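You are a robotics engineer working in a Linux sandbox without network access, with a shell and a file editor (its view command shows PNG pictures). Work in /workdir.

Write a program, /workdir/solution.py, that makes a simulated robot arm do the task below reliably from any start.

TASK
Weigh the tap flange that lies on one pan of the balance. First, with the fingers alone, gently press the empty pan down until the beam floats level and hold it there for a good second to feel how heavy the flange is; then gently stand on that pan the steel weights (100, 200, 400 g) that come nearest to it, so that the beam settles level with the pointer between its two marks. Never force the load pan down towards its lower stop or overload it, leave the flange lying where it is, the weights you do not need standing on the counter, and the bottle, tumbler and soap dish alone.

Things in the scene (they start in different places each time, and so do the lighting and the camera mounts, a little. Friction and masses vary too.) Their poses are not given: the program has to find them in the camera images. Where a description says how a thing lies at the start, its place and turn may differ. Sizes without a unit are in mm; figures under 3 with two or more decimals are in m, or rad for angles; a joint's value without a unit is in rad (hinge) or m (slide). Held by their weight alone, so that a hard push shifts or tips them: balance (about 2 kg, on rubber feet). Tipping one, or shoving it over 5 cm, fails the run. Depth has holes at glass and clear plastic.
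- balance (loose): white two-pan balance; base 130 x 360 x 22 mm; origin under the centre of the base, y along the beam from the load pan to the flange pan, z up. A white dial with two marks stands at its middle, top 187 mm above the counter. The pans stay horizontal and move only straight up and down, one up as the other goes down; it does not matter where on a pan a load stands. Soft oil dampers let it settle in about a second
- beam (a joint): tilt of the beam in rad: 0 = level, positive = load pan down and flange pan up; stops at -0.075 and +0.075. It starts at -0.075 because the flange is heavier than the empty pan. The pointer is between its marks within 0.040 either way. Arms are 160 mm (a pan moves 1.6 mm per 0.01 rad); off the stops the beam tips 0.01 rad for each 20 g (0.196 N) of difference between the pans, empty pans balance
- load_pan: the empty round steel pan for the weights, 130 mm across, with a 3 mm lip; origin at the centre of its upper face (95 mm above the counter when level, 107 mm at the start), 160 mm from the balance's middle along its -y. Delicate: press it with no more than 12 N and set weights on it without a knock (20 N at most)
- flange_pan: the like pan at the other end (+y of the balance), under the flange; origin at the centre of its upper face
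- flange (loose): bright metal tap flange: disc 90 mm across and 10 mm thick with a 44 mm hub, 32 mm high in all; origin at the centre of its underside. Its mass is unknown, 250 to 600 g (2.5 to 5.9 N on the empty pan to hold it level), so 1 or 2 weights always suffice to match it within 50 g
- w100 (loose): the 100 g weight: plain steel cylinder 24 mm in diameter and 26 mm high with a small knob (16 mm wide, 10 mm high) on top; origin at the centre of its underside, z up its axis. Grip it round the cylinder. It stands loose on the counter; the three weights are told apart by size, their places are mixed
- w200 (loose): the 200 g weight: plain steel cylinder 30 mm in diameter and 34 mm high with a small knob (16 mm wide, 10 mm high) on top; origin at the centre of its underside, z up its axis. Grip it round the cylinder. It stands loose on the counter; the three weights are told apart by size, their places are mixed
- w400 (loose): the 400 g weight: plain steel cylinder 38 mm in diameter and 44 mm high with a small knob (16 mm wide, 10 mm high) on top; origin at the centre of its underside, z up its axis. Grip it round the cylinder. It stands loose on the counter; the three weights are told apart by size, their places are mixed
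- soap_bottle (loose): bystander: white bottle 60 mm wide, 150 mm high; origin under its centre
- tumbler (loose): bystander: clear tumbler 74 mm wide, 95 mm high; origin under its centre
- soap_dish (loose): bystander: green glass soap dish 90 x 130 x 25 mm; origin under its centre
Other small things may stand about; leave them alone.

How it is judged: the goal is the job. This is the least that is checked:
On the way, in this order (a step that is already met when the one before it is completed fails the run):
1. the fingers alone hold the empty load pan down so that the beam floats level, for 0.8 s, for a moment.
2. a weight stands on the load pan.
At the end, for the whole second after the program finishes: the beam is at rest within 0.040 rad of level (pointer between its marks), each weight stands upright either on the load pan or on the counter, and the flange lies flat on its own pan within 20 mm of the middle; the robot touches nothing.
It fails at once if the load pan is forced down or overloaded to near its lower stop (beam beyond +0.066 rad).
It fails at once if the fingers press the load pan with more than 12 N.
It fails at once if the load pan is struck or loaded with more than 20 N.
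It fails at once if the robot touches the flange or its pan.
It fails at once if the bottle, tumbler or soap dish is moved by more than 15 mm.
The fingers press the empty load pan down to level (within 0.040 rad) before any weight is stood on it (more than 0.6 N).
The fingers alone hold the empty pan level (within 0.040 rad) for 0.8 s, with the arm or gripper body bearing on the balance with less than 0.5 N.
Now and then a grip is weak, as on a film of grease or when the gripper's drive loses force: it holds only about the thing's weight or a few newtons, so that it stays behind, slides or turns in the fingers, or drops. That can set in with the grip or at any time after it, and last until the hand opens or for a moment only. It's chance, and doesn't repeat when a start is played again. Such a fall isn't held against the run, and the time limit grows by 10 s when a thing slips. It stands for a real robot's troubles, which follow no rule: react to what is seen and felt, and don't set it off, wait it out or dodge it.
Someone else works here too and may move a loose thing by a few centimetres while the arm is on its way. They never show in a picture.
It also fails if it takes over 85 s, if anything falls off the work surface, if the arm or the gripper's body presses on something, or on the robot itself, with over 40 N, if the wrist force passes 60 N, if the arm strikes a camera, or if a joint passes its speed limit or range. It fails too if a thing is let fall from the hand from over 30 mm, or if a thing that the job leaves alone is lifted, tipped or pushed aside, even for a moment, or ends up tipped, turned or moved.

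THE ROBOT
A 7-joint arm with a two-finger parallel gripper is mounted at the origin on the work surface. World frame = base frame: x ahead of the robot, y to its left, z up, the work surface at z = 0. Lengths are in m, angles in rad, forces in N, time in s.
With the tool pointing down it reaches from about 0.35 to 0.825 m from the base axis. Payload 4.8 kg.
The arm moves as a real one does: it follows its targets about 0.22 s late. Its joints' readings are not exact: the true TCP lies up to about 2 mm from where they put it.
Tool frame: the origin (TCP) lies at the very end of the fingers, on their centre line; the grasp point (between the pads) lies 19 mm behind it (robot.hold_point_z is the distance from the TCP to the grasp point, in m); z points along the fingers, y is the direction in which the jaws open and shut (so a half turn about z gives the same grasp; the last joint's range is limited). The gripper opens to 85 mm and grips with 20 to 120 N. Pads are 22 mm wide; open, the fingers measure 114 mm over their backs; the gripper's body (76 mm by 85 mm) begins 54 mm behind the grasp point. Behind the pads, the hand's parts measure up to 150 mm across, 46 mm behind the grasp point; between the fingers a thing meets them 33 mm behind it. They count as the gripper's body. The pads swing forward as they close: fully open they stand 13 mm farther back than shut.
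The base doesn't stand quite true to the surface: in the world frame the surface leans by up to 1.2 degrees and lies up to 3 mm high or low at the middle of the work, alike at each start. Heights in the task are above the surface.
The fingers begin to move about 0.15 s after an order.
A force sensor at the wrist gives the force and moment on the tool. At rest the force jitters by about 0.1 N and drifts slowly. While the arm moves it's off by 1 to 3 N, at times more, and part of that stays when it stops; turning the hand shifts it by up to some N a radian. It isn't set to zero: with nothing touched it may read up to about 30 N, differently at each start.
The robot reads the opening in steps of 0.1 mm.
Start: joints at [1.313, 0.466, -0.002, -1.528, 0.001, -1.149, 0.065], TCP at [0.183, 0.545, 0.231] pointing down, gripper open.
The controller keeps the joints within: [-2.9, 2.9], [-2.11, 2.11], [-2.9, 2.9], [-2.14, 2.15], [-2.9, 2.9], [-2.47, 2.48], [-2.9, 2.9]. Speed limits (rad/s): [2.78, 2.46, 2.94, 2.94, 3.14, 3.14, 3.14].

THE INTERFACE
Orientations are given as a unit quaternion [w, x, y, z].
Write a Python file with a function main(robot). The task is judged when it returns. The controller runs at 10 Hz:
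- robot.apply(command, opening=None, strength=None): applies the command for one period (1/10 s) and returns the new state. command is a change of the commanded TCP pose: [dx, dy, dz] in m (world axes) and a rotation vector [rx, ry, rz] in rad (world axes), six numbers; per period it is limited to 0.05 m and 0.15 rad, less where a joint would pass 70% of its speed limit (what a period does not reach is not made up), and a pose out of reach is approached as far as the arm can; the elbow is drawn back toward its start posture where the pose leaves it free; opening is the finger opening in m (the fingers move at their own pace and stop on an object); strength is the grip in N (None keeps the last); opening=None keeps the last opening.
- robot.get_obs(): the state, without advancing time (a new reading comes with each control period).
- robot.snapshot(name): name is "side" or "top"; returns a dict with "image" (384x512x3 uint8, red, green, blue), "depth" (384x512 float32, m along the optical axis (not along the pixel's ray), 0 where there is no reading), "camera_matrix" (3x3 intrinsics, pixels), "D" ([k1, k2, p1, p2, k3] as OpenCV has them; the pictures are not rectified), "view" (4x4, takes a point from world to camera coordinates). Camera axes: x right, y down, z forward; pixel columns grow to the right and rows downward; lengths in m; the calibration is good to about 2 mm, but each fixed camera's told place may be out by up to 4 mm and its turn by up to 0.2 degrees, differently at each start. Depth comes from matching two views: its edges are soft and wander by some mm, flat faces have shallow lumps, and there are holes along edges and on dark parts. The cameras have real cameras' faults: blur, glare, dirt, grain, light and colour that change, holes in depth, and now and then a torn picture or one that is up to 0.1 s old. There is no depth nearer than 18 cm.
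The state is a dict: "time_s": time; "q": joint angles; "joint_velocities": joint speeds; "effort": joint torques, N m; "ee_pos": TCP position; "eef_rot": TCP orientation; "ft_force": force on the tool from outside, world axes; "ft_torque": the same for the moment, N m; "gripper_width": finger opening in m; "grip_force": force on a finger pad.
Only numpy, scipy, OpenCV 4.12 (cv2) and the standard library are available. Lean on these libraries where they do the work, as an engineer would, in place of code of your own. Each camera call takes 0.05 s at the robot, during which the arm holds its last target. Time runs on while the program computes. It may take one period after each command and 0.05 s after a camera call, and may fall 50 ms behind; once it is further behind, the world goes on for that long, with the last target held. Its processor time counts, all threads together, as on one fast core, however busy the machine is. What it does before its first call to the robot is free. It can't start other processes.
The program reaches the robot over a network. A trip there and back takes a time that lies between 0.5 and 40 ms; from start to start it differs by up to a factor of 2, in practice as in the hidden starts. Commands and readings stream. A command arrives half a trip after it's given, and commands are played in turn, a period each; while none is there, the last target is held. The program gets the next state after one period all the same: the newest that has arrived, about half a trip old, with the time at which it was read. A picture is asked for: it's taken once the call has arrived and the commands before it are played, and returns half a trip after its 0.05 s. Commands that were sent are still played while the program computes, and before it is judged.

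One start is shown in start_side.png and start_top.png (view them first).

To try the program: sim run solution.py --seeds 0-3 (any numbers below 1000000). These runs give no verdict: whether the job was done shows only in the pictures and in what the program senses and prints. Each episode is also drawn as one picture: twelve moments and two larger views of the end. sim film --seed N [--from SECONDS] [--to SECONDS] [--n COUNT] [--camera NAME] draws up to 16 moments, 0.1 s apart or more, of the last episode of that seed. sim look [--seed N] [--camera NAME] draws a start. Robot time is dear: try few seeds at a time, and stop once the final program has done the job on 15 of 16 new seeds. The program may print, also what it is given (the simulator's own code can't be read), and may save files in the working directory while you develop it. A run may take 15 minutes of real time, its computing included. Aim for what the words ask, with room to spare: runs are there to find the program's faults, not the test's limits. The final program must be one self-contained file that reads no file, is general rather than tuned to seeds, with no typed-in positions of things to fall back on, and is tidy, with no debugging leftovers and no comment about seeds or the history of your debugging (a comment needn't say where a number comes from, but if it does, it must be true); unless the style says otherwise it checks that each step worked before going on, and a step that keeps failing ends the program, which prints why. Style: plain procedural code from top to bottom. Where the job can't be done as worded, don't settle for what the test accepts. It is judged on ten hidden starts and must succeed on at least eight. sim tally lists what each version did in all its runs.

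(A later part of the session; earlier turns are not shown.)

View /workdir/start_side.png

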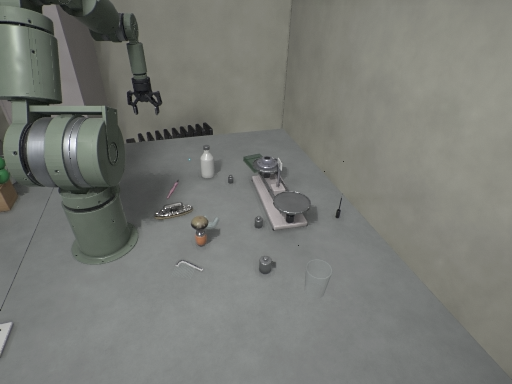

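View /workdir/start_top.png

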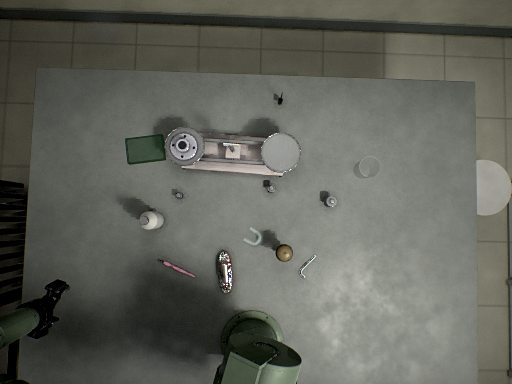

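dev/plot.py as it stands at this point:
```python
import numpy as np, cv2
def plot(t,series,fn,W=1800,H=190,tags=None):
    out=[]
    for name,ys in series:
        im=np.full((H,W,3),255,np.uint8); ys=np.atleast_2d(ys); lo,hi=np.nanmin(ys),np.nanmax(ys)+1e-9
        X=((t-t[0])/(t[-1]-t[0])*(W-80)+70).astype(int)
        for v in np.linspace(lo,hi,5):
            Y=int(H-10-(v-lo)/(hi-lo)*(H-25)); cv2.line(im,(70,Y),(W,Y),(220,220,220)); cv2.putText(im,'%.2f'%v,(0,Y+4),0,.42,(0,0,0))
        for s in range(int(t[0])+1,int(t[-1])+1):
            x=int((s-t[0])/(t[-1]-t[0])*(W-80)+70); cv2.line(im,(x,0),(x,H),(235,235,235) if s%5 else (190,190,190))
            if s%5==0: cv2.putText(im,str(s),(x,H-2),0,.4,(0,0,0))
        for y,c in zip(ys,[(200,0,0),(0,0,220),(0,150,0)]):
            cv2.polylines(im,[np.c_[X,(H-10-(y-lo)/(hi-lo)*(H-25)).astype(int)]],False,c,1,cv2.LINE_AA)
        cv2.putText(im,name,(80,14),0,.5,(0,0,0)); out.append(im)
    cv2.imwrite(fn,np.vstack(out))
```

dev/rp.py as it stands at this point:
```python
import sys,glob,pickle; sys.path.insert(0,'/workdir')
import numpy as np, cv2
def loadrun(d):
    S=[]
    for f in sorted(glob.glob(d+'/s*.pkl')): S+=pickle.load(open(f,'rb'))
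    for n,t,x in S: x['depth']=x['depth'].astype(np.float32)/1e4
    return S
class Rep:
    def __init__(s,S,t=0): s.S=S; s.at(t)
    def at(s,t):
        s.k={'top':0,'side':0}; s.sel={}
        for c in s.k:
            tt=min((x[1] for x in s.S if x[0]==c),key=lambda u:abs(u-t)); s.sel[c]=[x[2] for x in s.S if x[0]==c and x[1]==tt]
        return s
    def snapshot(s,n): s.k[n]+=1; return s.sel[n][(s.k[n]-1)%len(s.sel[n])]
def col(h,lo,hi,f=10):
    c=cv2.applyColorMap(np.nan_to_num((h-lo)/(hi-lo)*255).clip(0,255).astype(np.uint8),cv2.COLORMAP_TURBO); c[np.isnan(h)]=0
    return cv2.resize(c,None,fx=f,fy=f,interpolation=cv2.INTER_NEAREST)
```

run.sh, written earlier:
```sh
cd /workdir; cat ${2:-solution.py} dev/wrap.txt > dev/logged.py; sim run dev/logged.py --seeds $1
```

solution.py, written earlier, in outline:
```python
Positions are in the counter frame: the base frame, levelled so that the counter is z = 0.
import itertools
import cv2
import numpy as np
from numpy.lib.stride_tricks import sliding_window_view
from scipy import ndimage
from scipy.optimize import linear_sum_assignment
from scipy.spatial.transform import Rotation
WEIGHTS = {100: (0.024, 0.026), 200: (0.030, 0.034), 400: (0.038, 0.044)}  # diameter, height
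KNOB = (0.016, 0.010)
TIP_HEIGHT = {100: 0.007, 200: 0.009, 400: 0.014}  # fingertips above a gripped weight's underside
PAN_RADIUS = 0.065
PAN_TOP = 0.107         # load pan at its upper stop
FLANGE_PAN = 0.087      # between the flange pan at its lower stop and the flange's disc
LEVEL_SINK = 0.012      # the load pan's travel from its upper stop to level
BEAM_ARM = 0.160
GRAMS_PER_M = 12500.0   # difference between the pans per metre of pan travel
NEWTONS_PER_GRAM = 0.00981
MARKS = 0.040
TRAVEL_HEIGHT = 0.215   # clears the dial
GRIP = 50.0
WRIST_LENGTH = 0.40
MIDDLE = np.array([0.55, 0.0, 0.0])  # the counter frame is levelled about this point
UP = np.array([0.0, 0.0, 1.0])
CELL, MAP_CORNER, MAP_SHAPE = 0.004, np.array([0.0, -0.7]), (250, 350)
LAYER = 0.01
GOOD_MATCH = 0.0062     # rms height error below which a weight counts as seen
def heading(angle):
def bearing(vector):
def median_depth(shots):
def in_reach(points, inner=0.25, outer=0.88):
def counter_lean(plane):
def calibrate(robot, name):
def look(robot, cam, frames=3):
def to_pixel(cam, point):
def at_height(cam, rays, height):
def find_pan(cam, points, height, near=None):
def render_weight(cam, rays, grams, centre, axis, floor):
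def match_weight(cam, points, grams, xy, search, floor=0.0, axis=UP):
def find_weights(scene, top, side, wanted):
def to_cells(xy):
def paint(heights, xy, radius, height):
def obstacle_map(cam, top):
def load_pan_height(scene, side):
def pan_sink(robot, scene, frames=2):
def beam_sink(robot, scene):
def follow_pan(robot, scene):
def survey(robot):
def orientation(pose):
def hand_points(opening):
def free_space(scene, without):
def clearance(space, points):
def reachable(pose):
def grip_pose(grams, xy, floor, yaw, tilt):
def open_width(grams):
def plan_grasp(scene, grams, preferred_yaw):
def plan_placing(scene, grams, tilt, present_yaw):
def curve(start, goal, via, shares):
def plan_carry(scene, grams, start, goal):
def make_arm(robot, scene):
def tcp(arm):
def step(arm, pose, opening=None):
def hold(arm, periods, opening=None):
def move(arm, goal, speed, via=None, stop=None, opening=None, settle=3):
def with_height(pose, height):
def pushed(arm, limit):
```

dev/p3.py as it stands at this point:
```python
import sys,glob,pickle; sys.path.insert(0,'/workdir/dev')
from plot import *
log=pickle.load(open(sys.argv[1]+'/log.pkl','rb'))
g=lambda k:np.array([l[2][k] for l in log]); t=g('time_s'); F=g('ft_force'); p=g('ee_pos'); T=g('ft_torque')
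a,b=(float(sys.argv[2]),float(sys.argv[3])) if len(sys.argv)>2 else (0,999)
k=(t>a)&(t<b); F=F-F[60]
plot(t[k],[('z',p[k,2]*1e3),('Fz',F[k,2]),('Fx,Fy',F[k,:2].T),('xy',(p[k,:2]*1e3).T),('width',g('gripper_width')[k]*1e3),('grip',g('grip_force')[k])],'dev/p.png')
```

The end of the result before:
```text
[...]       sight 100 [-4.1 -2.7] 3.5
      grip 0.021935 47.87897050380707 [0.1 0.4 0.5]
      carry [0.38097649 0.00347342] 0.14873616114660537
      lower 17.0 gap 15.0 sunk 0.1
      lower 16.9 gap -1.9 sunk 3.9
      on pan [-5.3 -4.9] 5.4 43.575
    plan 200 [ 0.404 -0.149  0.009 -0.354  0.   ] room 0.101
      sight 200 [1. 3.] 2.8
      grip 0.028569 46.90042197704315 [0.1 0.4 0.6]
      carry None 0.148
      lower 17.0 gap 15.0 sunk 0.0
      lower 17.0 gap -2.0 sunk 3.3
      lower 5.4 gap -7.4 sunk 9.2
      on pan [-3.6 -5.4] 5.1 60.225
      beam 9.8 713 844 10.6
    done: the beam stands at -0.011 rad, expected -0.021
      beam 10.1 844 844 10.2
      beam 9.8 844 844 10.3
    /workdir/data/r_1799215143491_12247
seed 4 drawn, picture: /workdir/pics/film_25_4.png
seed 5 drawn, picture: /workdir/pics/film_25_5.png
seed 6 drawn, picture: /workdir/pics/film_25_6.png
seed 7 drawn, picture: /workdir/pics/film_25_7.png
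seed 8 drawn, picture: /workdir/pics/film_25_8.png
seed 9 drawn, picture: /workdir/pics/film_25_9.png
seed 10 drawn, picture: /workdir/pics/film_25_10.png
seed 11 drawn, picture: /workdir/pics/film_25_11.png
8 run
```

```bash
cd /workdir; python3 dev/p3.py data/r_1799215027699_23221 19 52; cp dev/p.png dev/p_a.png; cat > dev/t4.py <<'E'
import sys,glob,pickle,re; sys.path.insert(0,'/workdir/dev')
from plot import *
ims=[]
for d in re.findall(r'/workdir/data/r_\S+',open('dev/out.txt').read()):
    log=pickle.load(open(d+'/log.pkl','rb'))
    g=lambda k:np.array([l[2][k] for l in log]); t=g('time_s'); F=g('ft_force'); p=g('ee_pos')
    k=(t>6.3)&(t<17.3); F=F-F[(t>7.2)&(t<8.2)].mean(0)
    Fz=F@np.array([-.0108,.0062,1]); m=np.median(Fz[(t>11.5)&(t<13)]); Fz=np.where(Fz>1,Fz-m,Fz).clip(-.6,.6)
    plot(t[k],[('z',p[k,2]*1e3),('Fz folded',[Fz[k],F[k,0]/10,F[k,1]/10])],'dev/p.png',W=950,H=140); ims.append(cv2.imread('dev/p.png'))
cv2.imwrite('dev/p.png',np.vstack([np.hstack(ims[i:i+2]) for i in range(0,8,2)]))
E
python3 dev/t4.py
```

View /workdir/dev/p_a.png

View /workdir/dev/p.png

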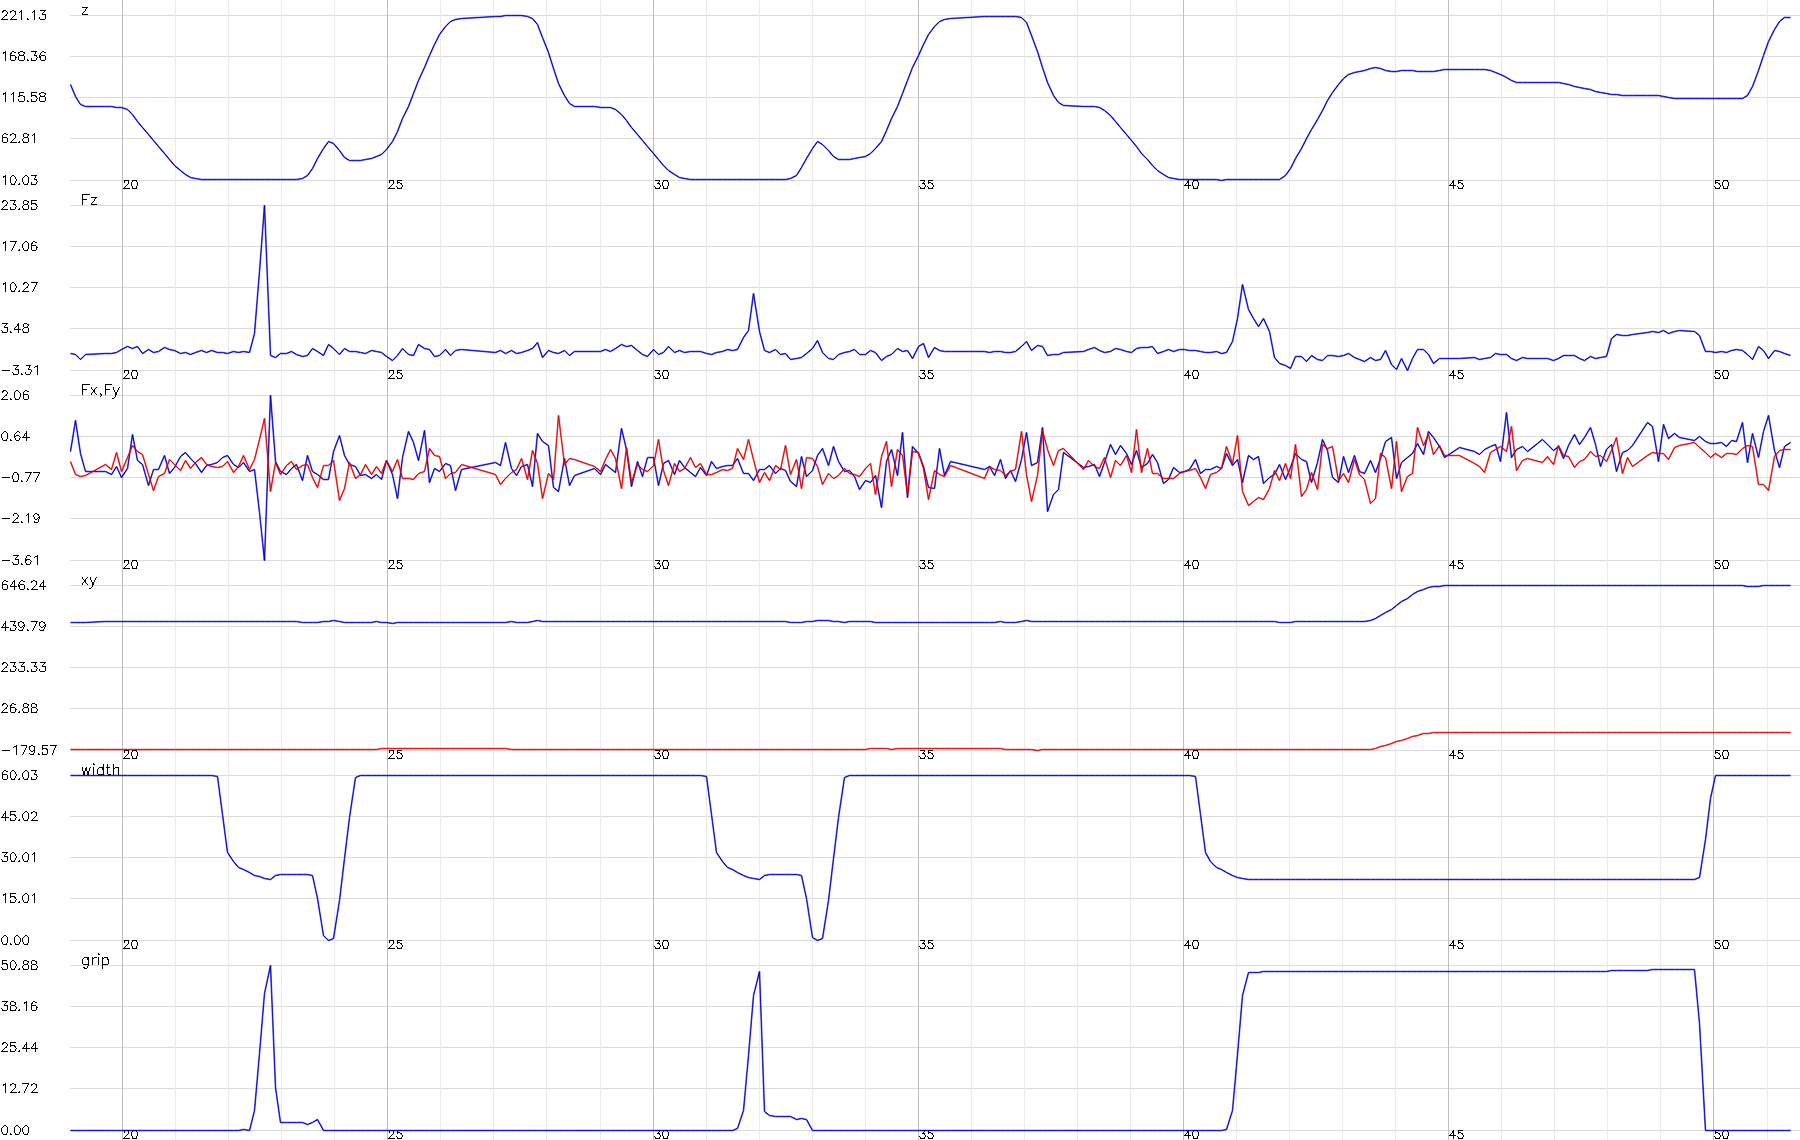

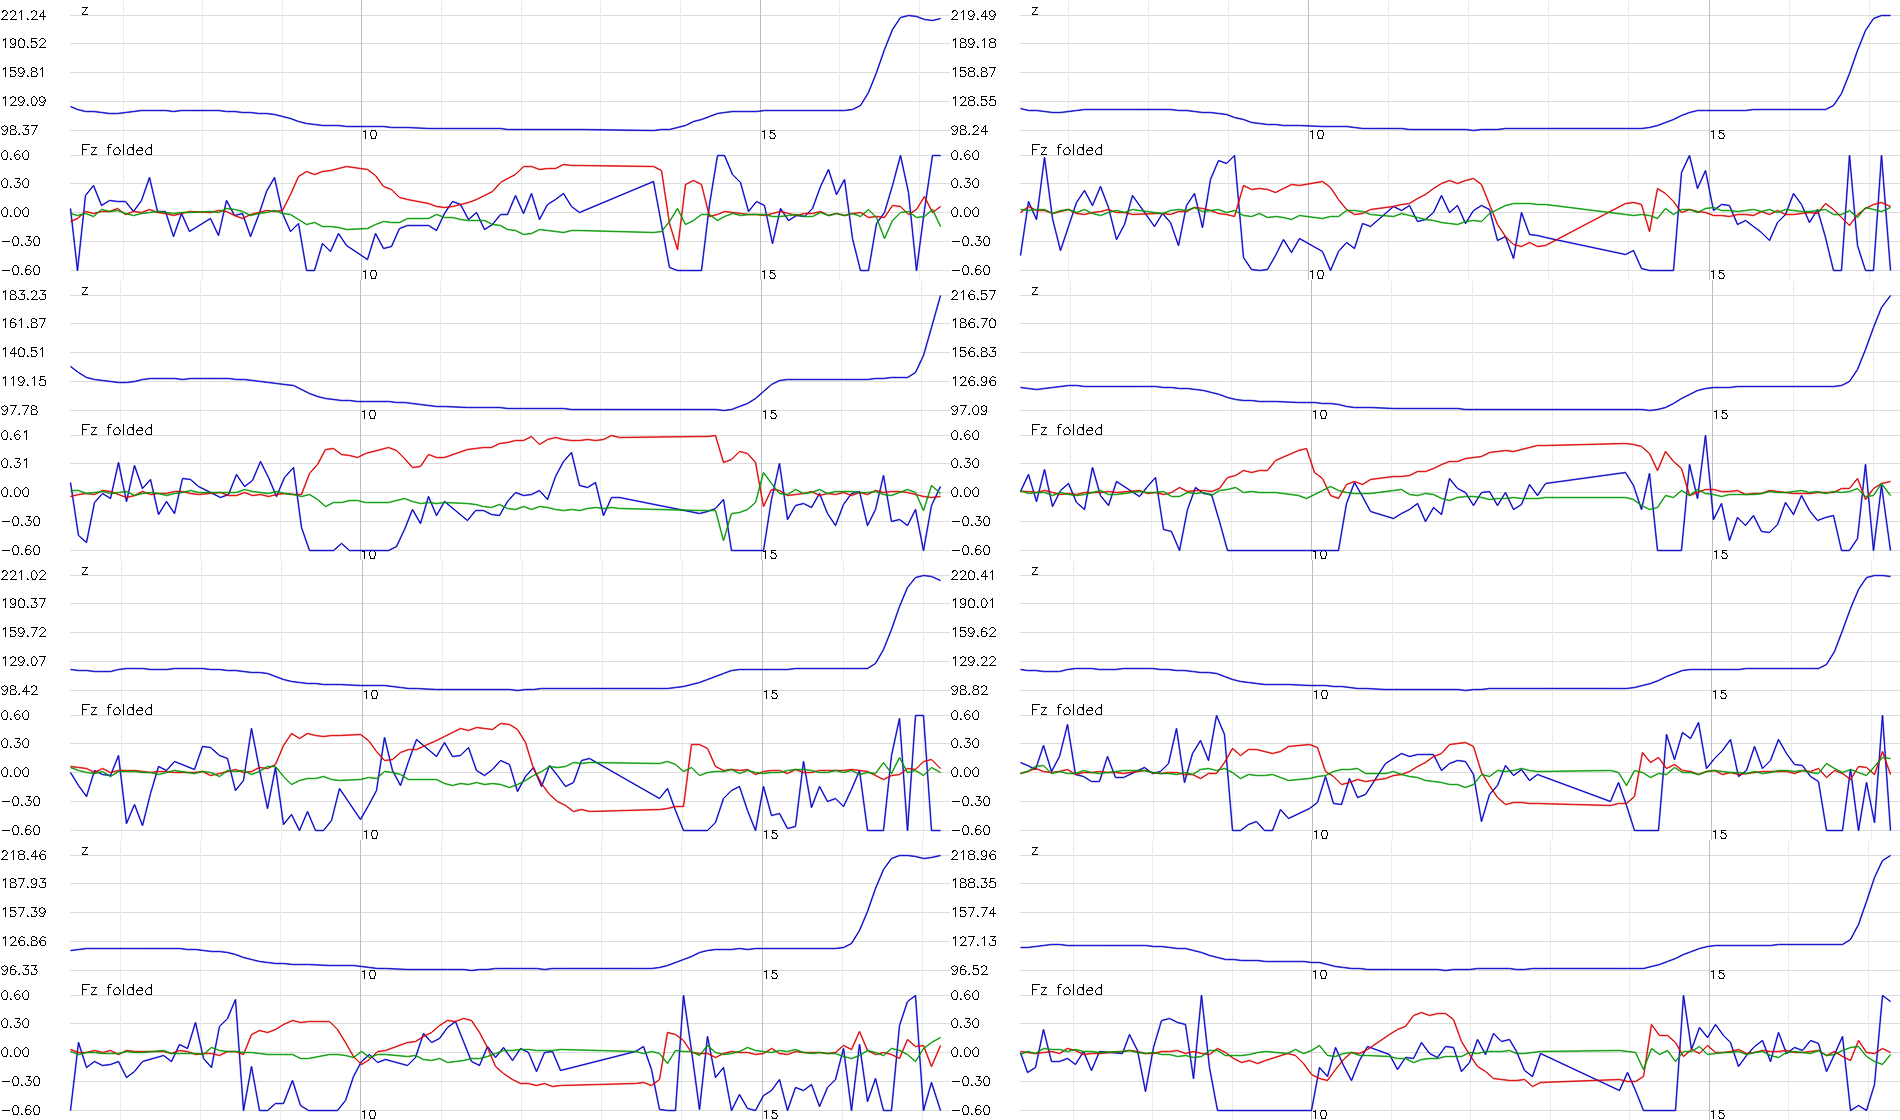

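```bash
cd /workdir; cat solution.py > dev/exp2.py; cat >> dev/exp2.py <<'E'

def main(robot):
    scene = survey(robot); arm = make_arm(robot, scene)
    travel(arm, np.r_[scene["pan"], 0.0, bearing(scene["pan"]), 0.0], 0.0)
    move(arm, with_height(arm["pose"], PAN_TOP + 0.022), 0.1)
    def ramp(dz,n):
        for _ in range(n): step(arm, with_height(arm["pose"], arm["pose"][2]+dz/n))
    ramp(-.010,20); ramp(.010,20); ramp(-.010,20)
    lower_onto_pan(arm, scene, 0.012, 0.007, pushed(arm, 9.0))
    hold(arm,15); print(beam_sink(robot, scene), arm['obs']['ee_pos'][2], robot.get_obs()['ee_pos'][2], arm['obs']['time_s'])
    for _ in range(2): ramp(-.010,20); ramp(.010,20)
    ramp(.014,14); ramp(.010,20); ramp(-.010,20); hold(arm,10)
E
bash dev/run.sh 10-11 dev/exp2.py | tee dev/out2.txt; cat > dev/t5.py <<'E'
import sys,glob,pickle,re; sys.path.insert(0,'/workdir/dev')
from plot import *
ims=[]; txt=open('dev/out2.txt').read()
for d,m in zip(re.findall(r'/workdir/data/r_\S+',txt),re.findall(r'\n    (0\.\d+) (\S+) (\S+) (\S+)',txt)):
    log=pickle.load(open(d+'/log.pkl','rb')); s0,_,z0,_=map(float,m)
    g=lambda k:np.array([l[2][k] for l in log]); t=g('time_s'); F=g('ft_force'); p=g('ee_pos')
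    k=(t>6.3); F=F-F[(t>7.2)&(t<11.2)].mean(0); sink=s0+z0-p[:,2]
    Fz=F@np.array([-.0108,.0062,1])/.00981; M=Fz+(.012-sink)*12500; c=sink>.002; m=np.median(M[c]); print(m)
    plot(t[k],[('sink',sink[k]*1e3),('g folded',np.where(c,M-m,Fz).clip(-60,60)[k]),('Fxy',F[k,:2].T)],'dev/p.png',H=170); ims.append(cv2.imread('dev/p.png'))
cv2.imwrite('dev/p.png',np.vstack(ims))
E
python3 dev/t5.py
```

View /workdir/dev/p.png

```text
seed 10: ran (31.62 s, 0.09 s of it while the program computed)
  peaks (forces smoothed over 0.04 s; joint_speed as a share of its limit): {'wrist_N': 5.51, 'joint_speed': 0.25}
  printed:
      lower 17.0 gap -5.0 sunk 6.2
      beam 6.2 874 874 6.2
    0.006193021933237712 0.1037580489967953 0.10369113140753655 15.0417
    /workdir/data/r_1799215245116_30714
seed 11: ran (32.84 s, 0.07 s of it while the program computed)
  peaks (forces smoothed over 0.04 s; joint_speed as a share of its limit): {'wrist_N': 5.82, 'joint_speed': 0.24}
  printed:
      lower 17.0 gap -5.0 sunk 2.1
      lower 4.9 gap -9.9 sunk 6.8
      beam 7.5 844 844 7.6
    0.007586419582366943 0.10268339026572545 0.10263186368987809 16.2083
    /workdir/data/r_1799215246319_30715
seed 10 drawn, picture: /workdir/pics/film_27_10.png
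seed 11 drawn, picture: /workdir/pics/film_27_11.png
2 run
340.3006959776202
323.6337756613483
```

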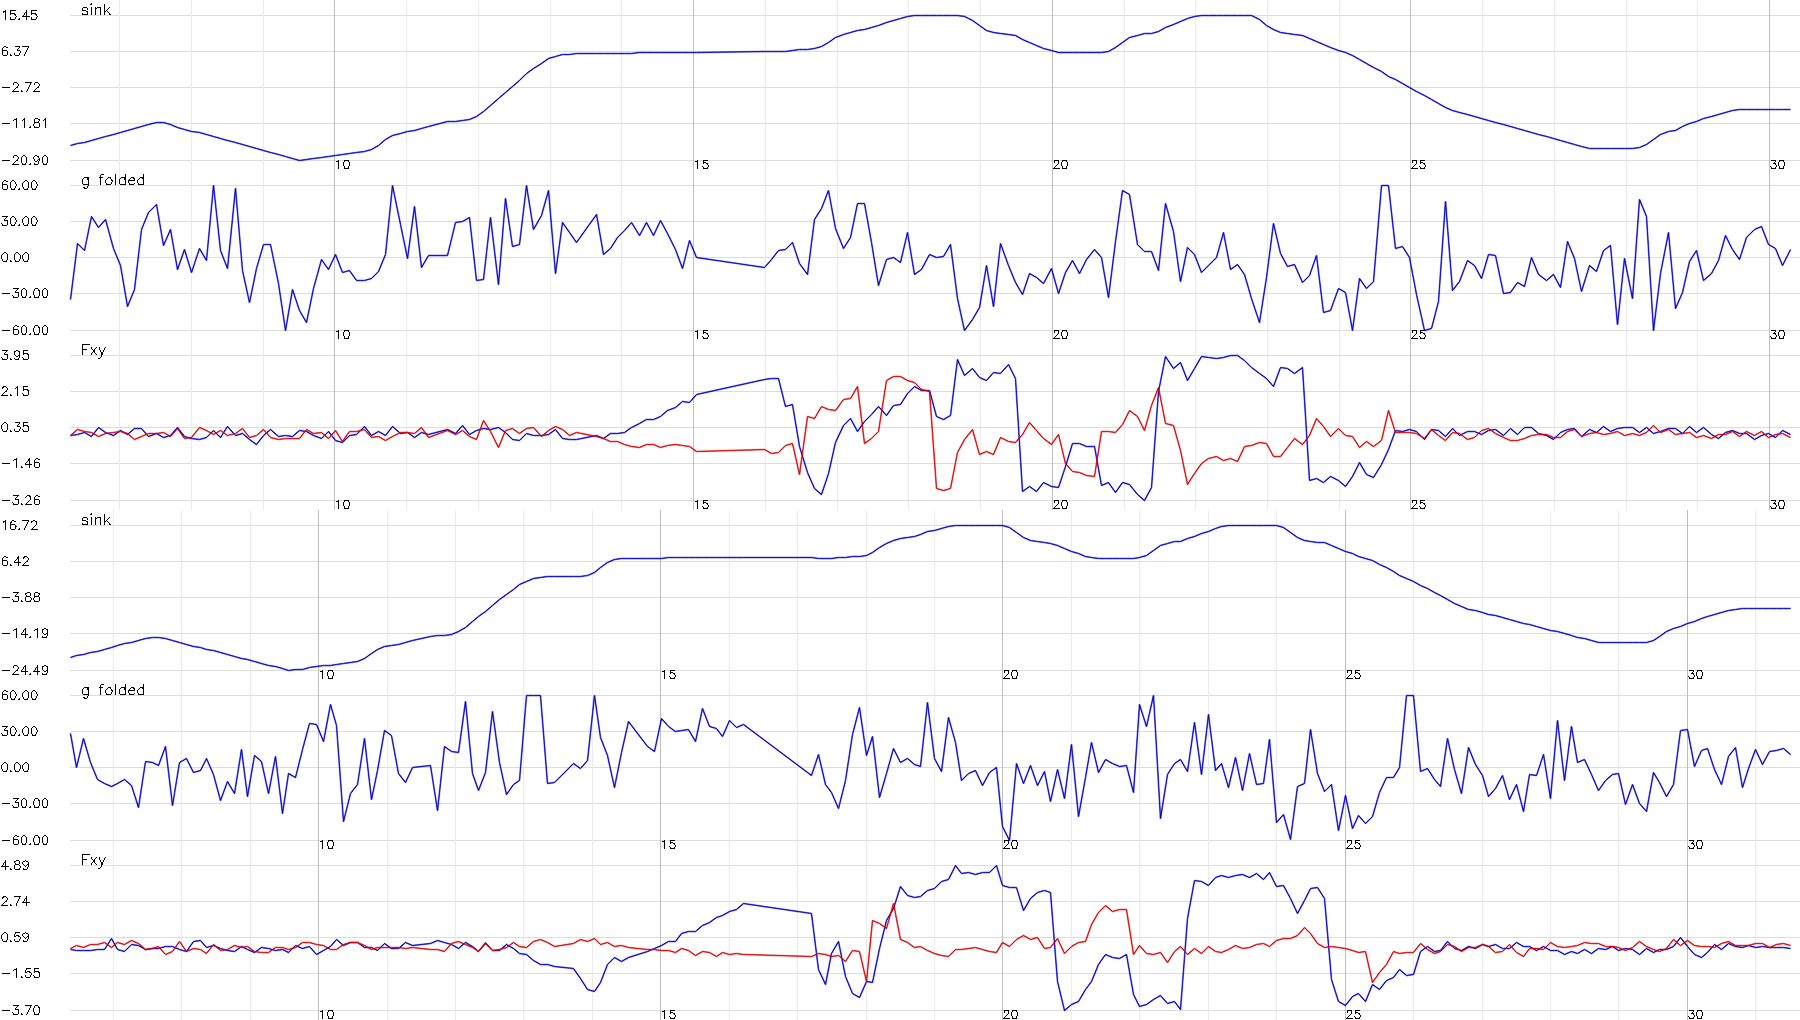

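```bash
cd /workdir; cat > dev/t6.py <<'E'
import sys,re; sys.path.insert(0,'/workdir/dev')
from rp import *
from solution import *
txt=open('dev/out.txt').read(); out=[]
for blk in re.split(r'\nseed ',txt)[:8]:
    d=re.search(r'/workdir/data/r_\S+',blk)[0]; S=loadrun(d); r=Rep(S); sc=survey(r); log=pickle.load(open(d+'/log.pkl','rb'))
    for m in re.finditer(r'plan (\d+)(?:(?!plan).)*?lower(?:(?!plan).)*?on pan \[.*?\] (\S+) (\S+)',blk,re.S):
        g,e,t=int(m[1]),m[2],float(m[3]); r.at(t); side=look(r,sc['side']); fl=load_pan_height(sc,side)
        spot=min(log,key=lambda l:abs(l[2]['time_s']-t))[2]['ee_pos'][:2]
        xy,err=match_weight(sc['side'],side,g,spot,8,fl); c=np.r_[xy,fl+WEIGHTS[g][1]/2]; a,b=to_pixel(sc['side'],c)
        M=render_weight(sc['side'],sc['side']['rays'][a-14:a+15,b-14:b+15],g,c,UP,fl)
        near=np.linalg.norm(side[...,:2]-xy,axis=-1)<WEIGHTS[g][0]/2+.006; h=side[near][:,2]-fl; h=np.sort(h[(h>.008)&(h<.07)])
        print(g,e,'%.1f'%(err*1e3),len(h),np.round(np.percentile(h,[50,75,90,100])*1e3,1))
        out.append(np.vstack([col(side[a-14:a+15,b-14:b+15,2]-fl,-.01,.06,5),col(M-fl,-.01,.06,5)]))
cv2.imwrite('dev/p.png',np.hstack(out))
E
python3 dev/t6.py
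```

View /workdir/dev/p.png

```text
100 4.0 4.0 51 [20.1 26.  30.4 35.1]
400 6.2 6.2 138 [30.6 40.  44.6 50.1]
400 5.0 4.9 150 [34.4 43.7 47.9 52.3]
200 4.0 4.0 98 [26.1 32.8 36.7 41.3]
400 5.0 4.9 153 [32.1 42.4 45.1 51.2]
100 6.8 6.8 34 [17.6 22.8 26.8 29. ]
400 5.1 5.1 138 [32.2 41.8 45.4 49.5]
100 5.4 5.2 47 [18.2 24.4 27.7 31.8]
200 3.1 3.1 86 [26.4 32.9 36.1 42.6]
400 5.1 5.0 136 [31.5 41.5 45.8 50.6]
100 5.4 5.4 37 [19.3 23.6 26.5 28.4]
200 5.1 5.1 61 [25.7 32.  35.5 38.9]
```

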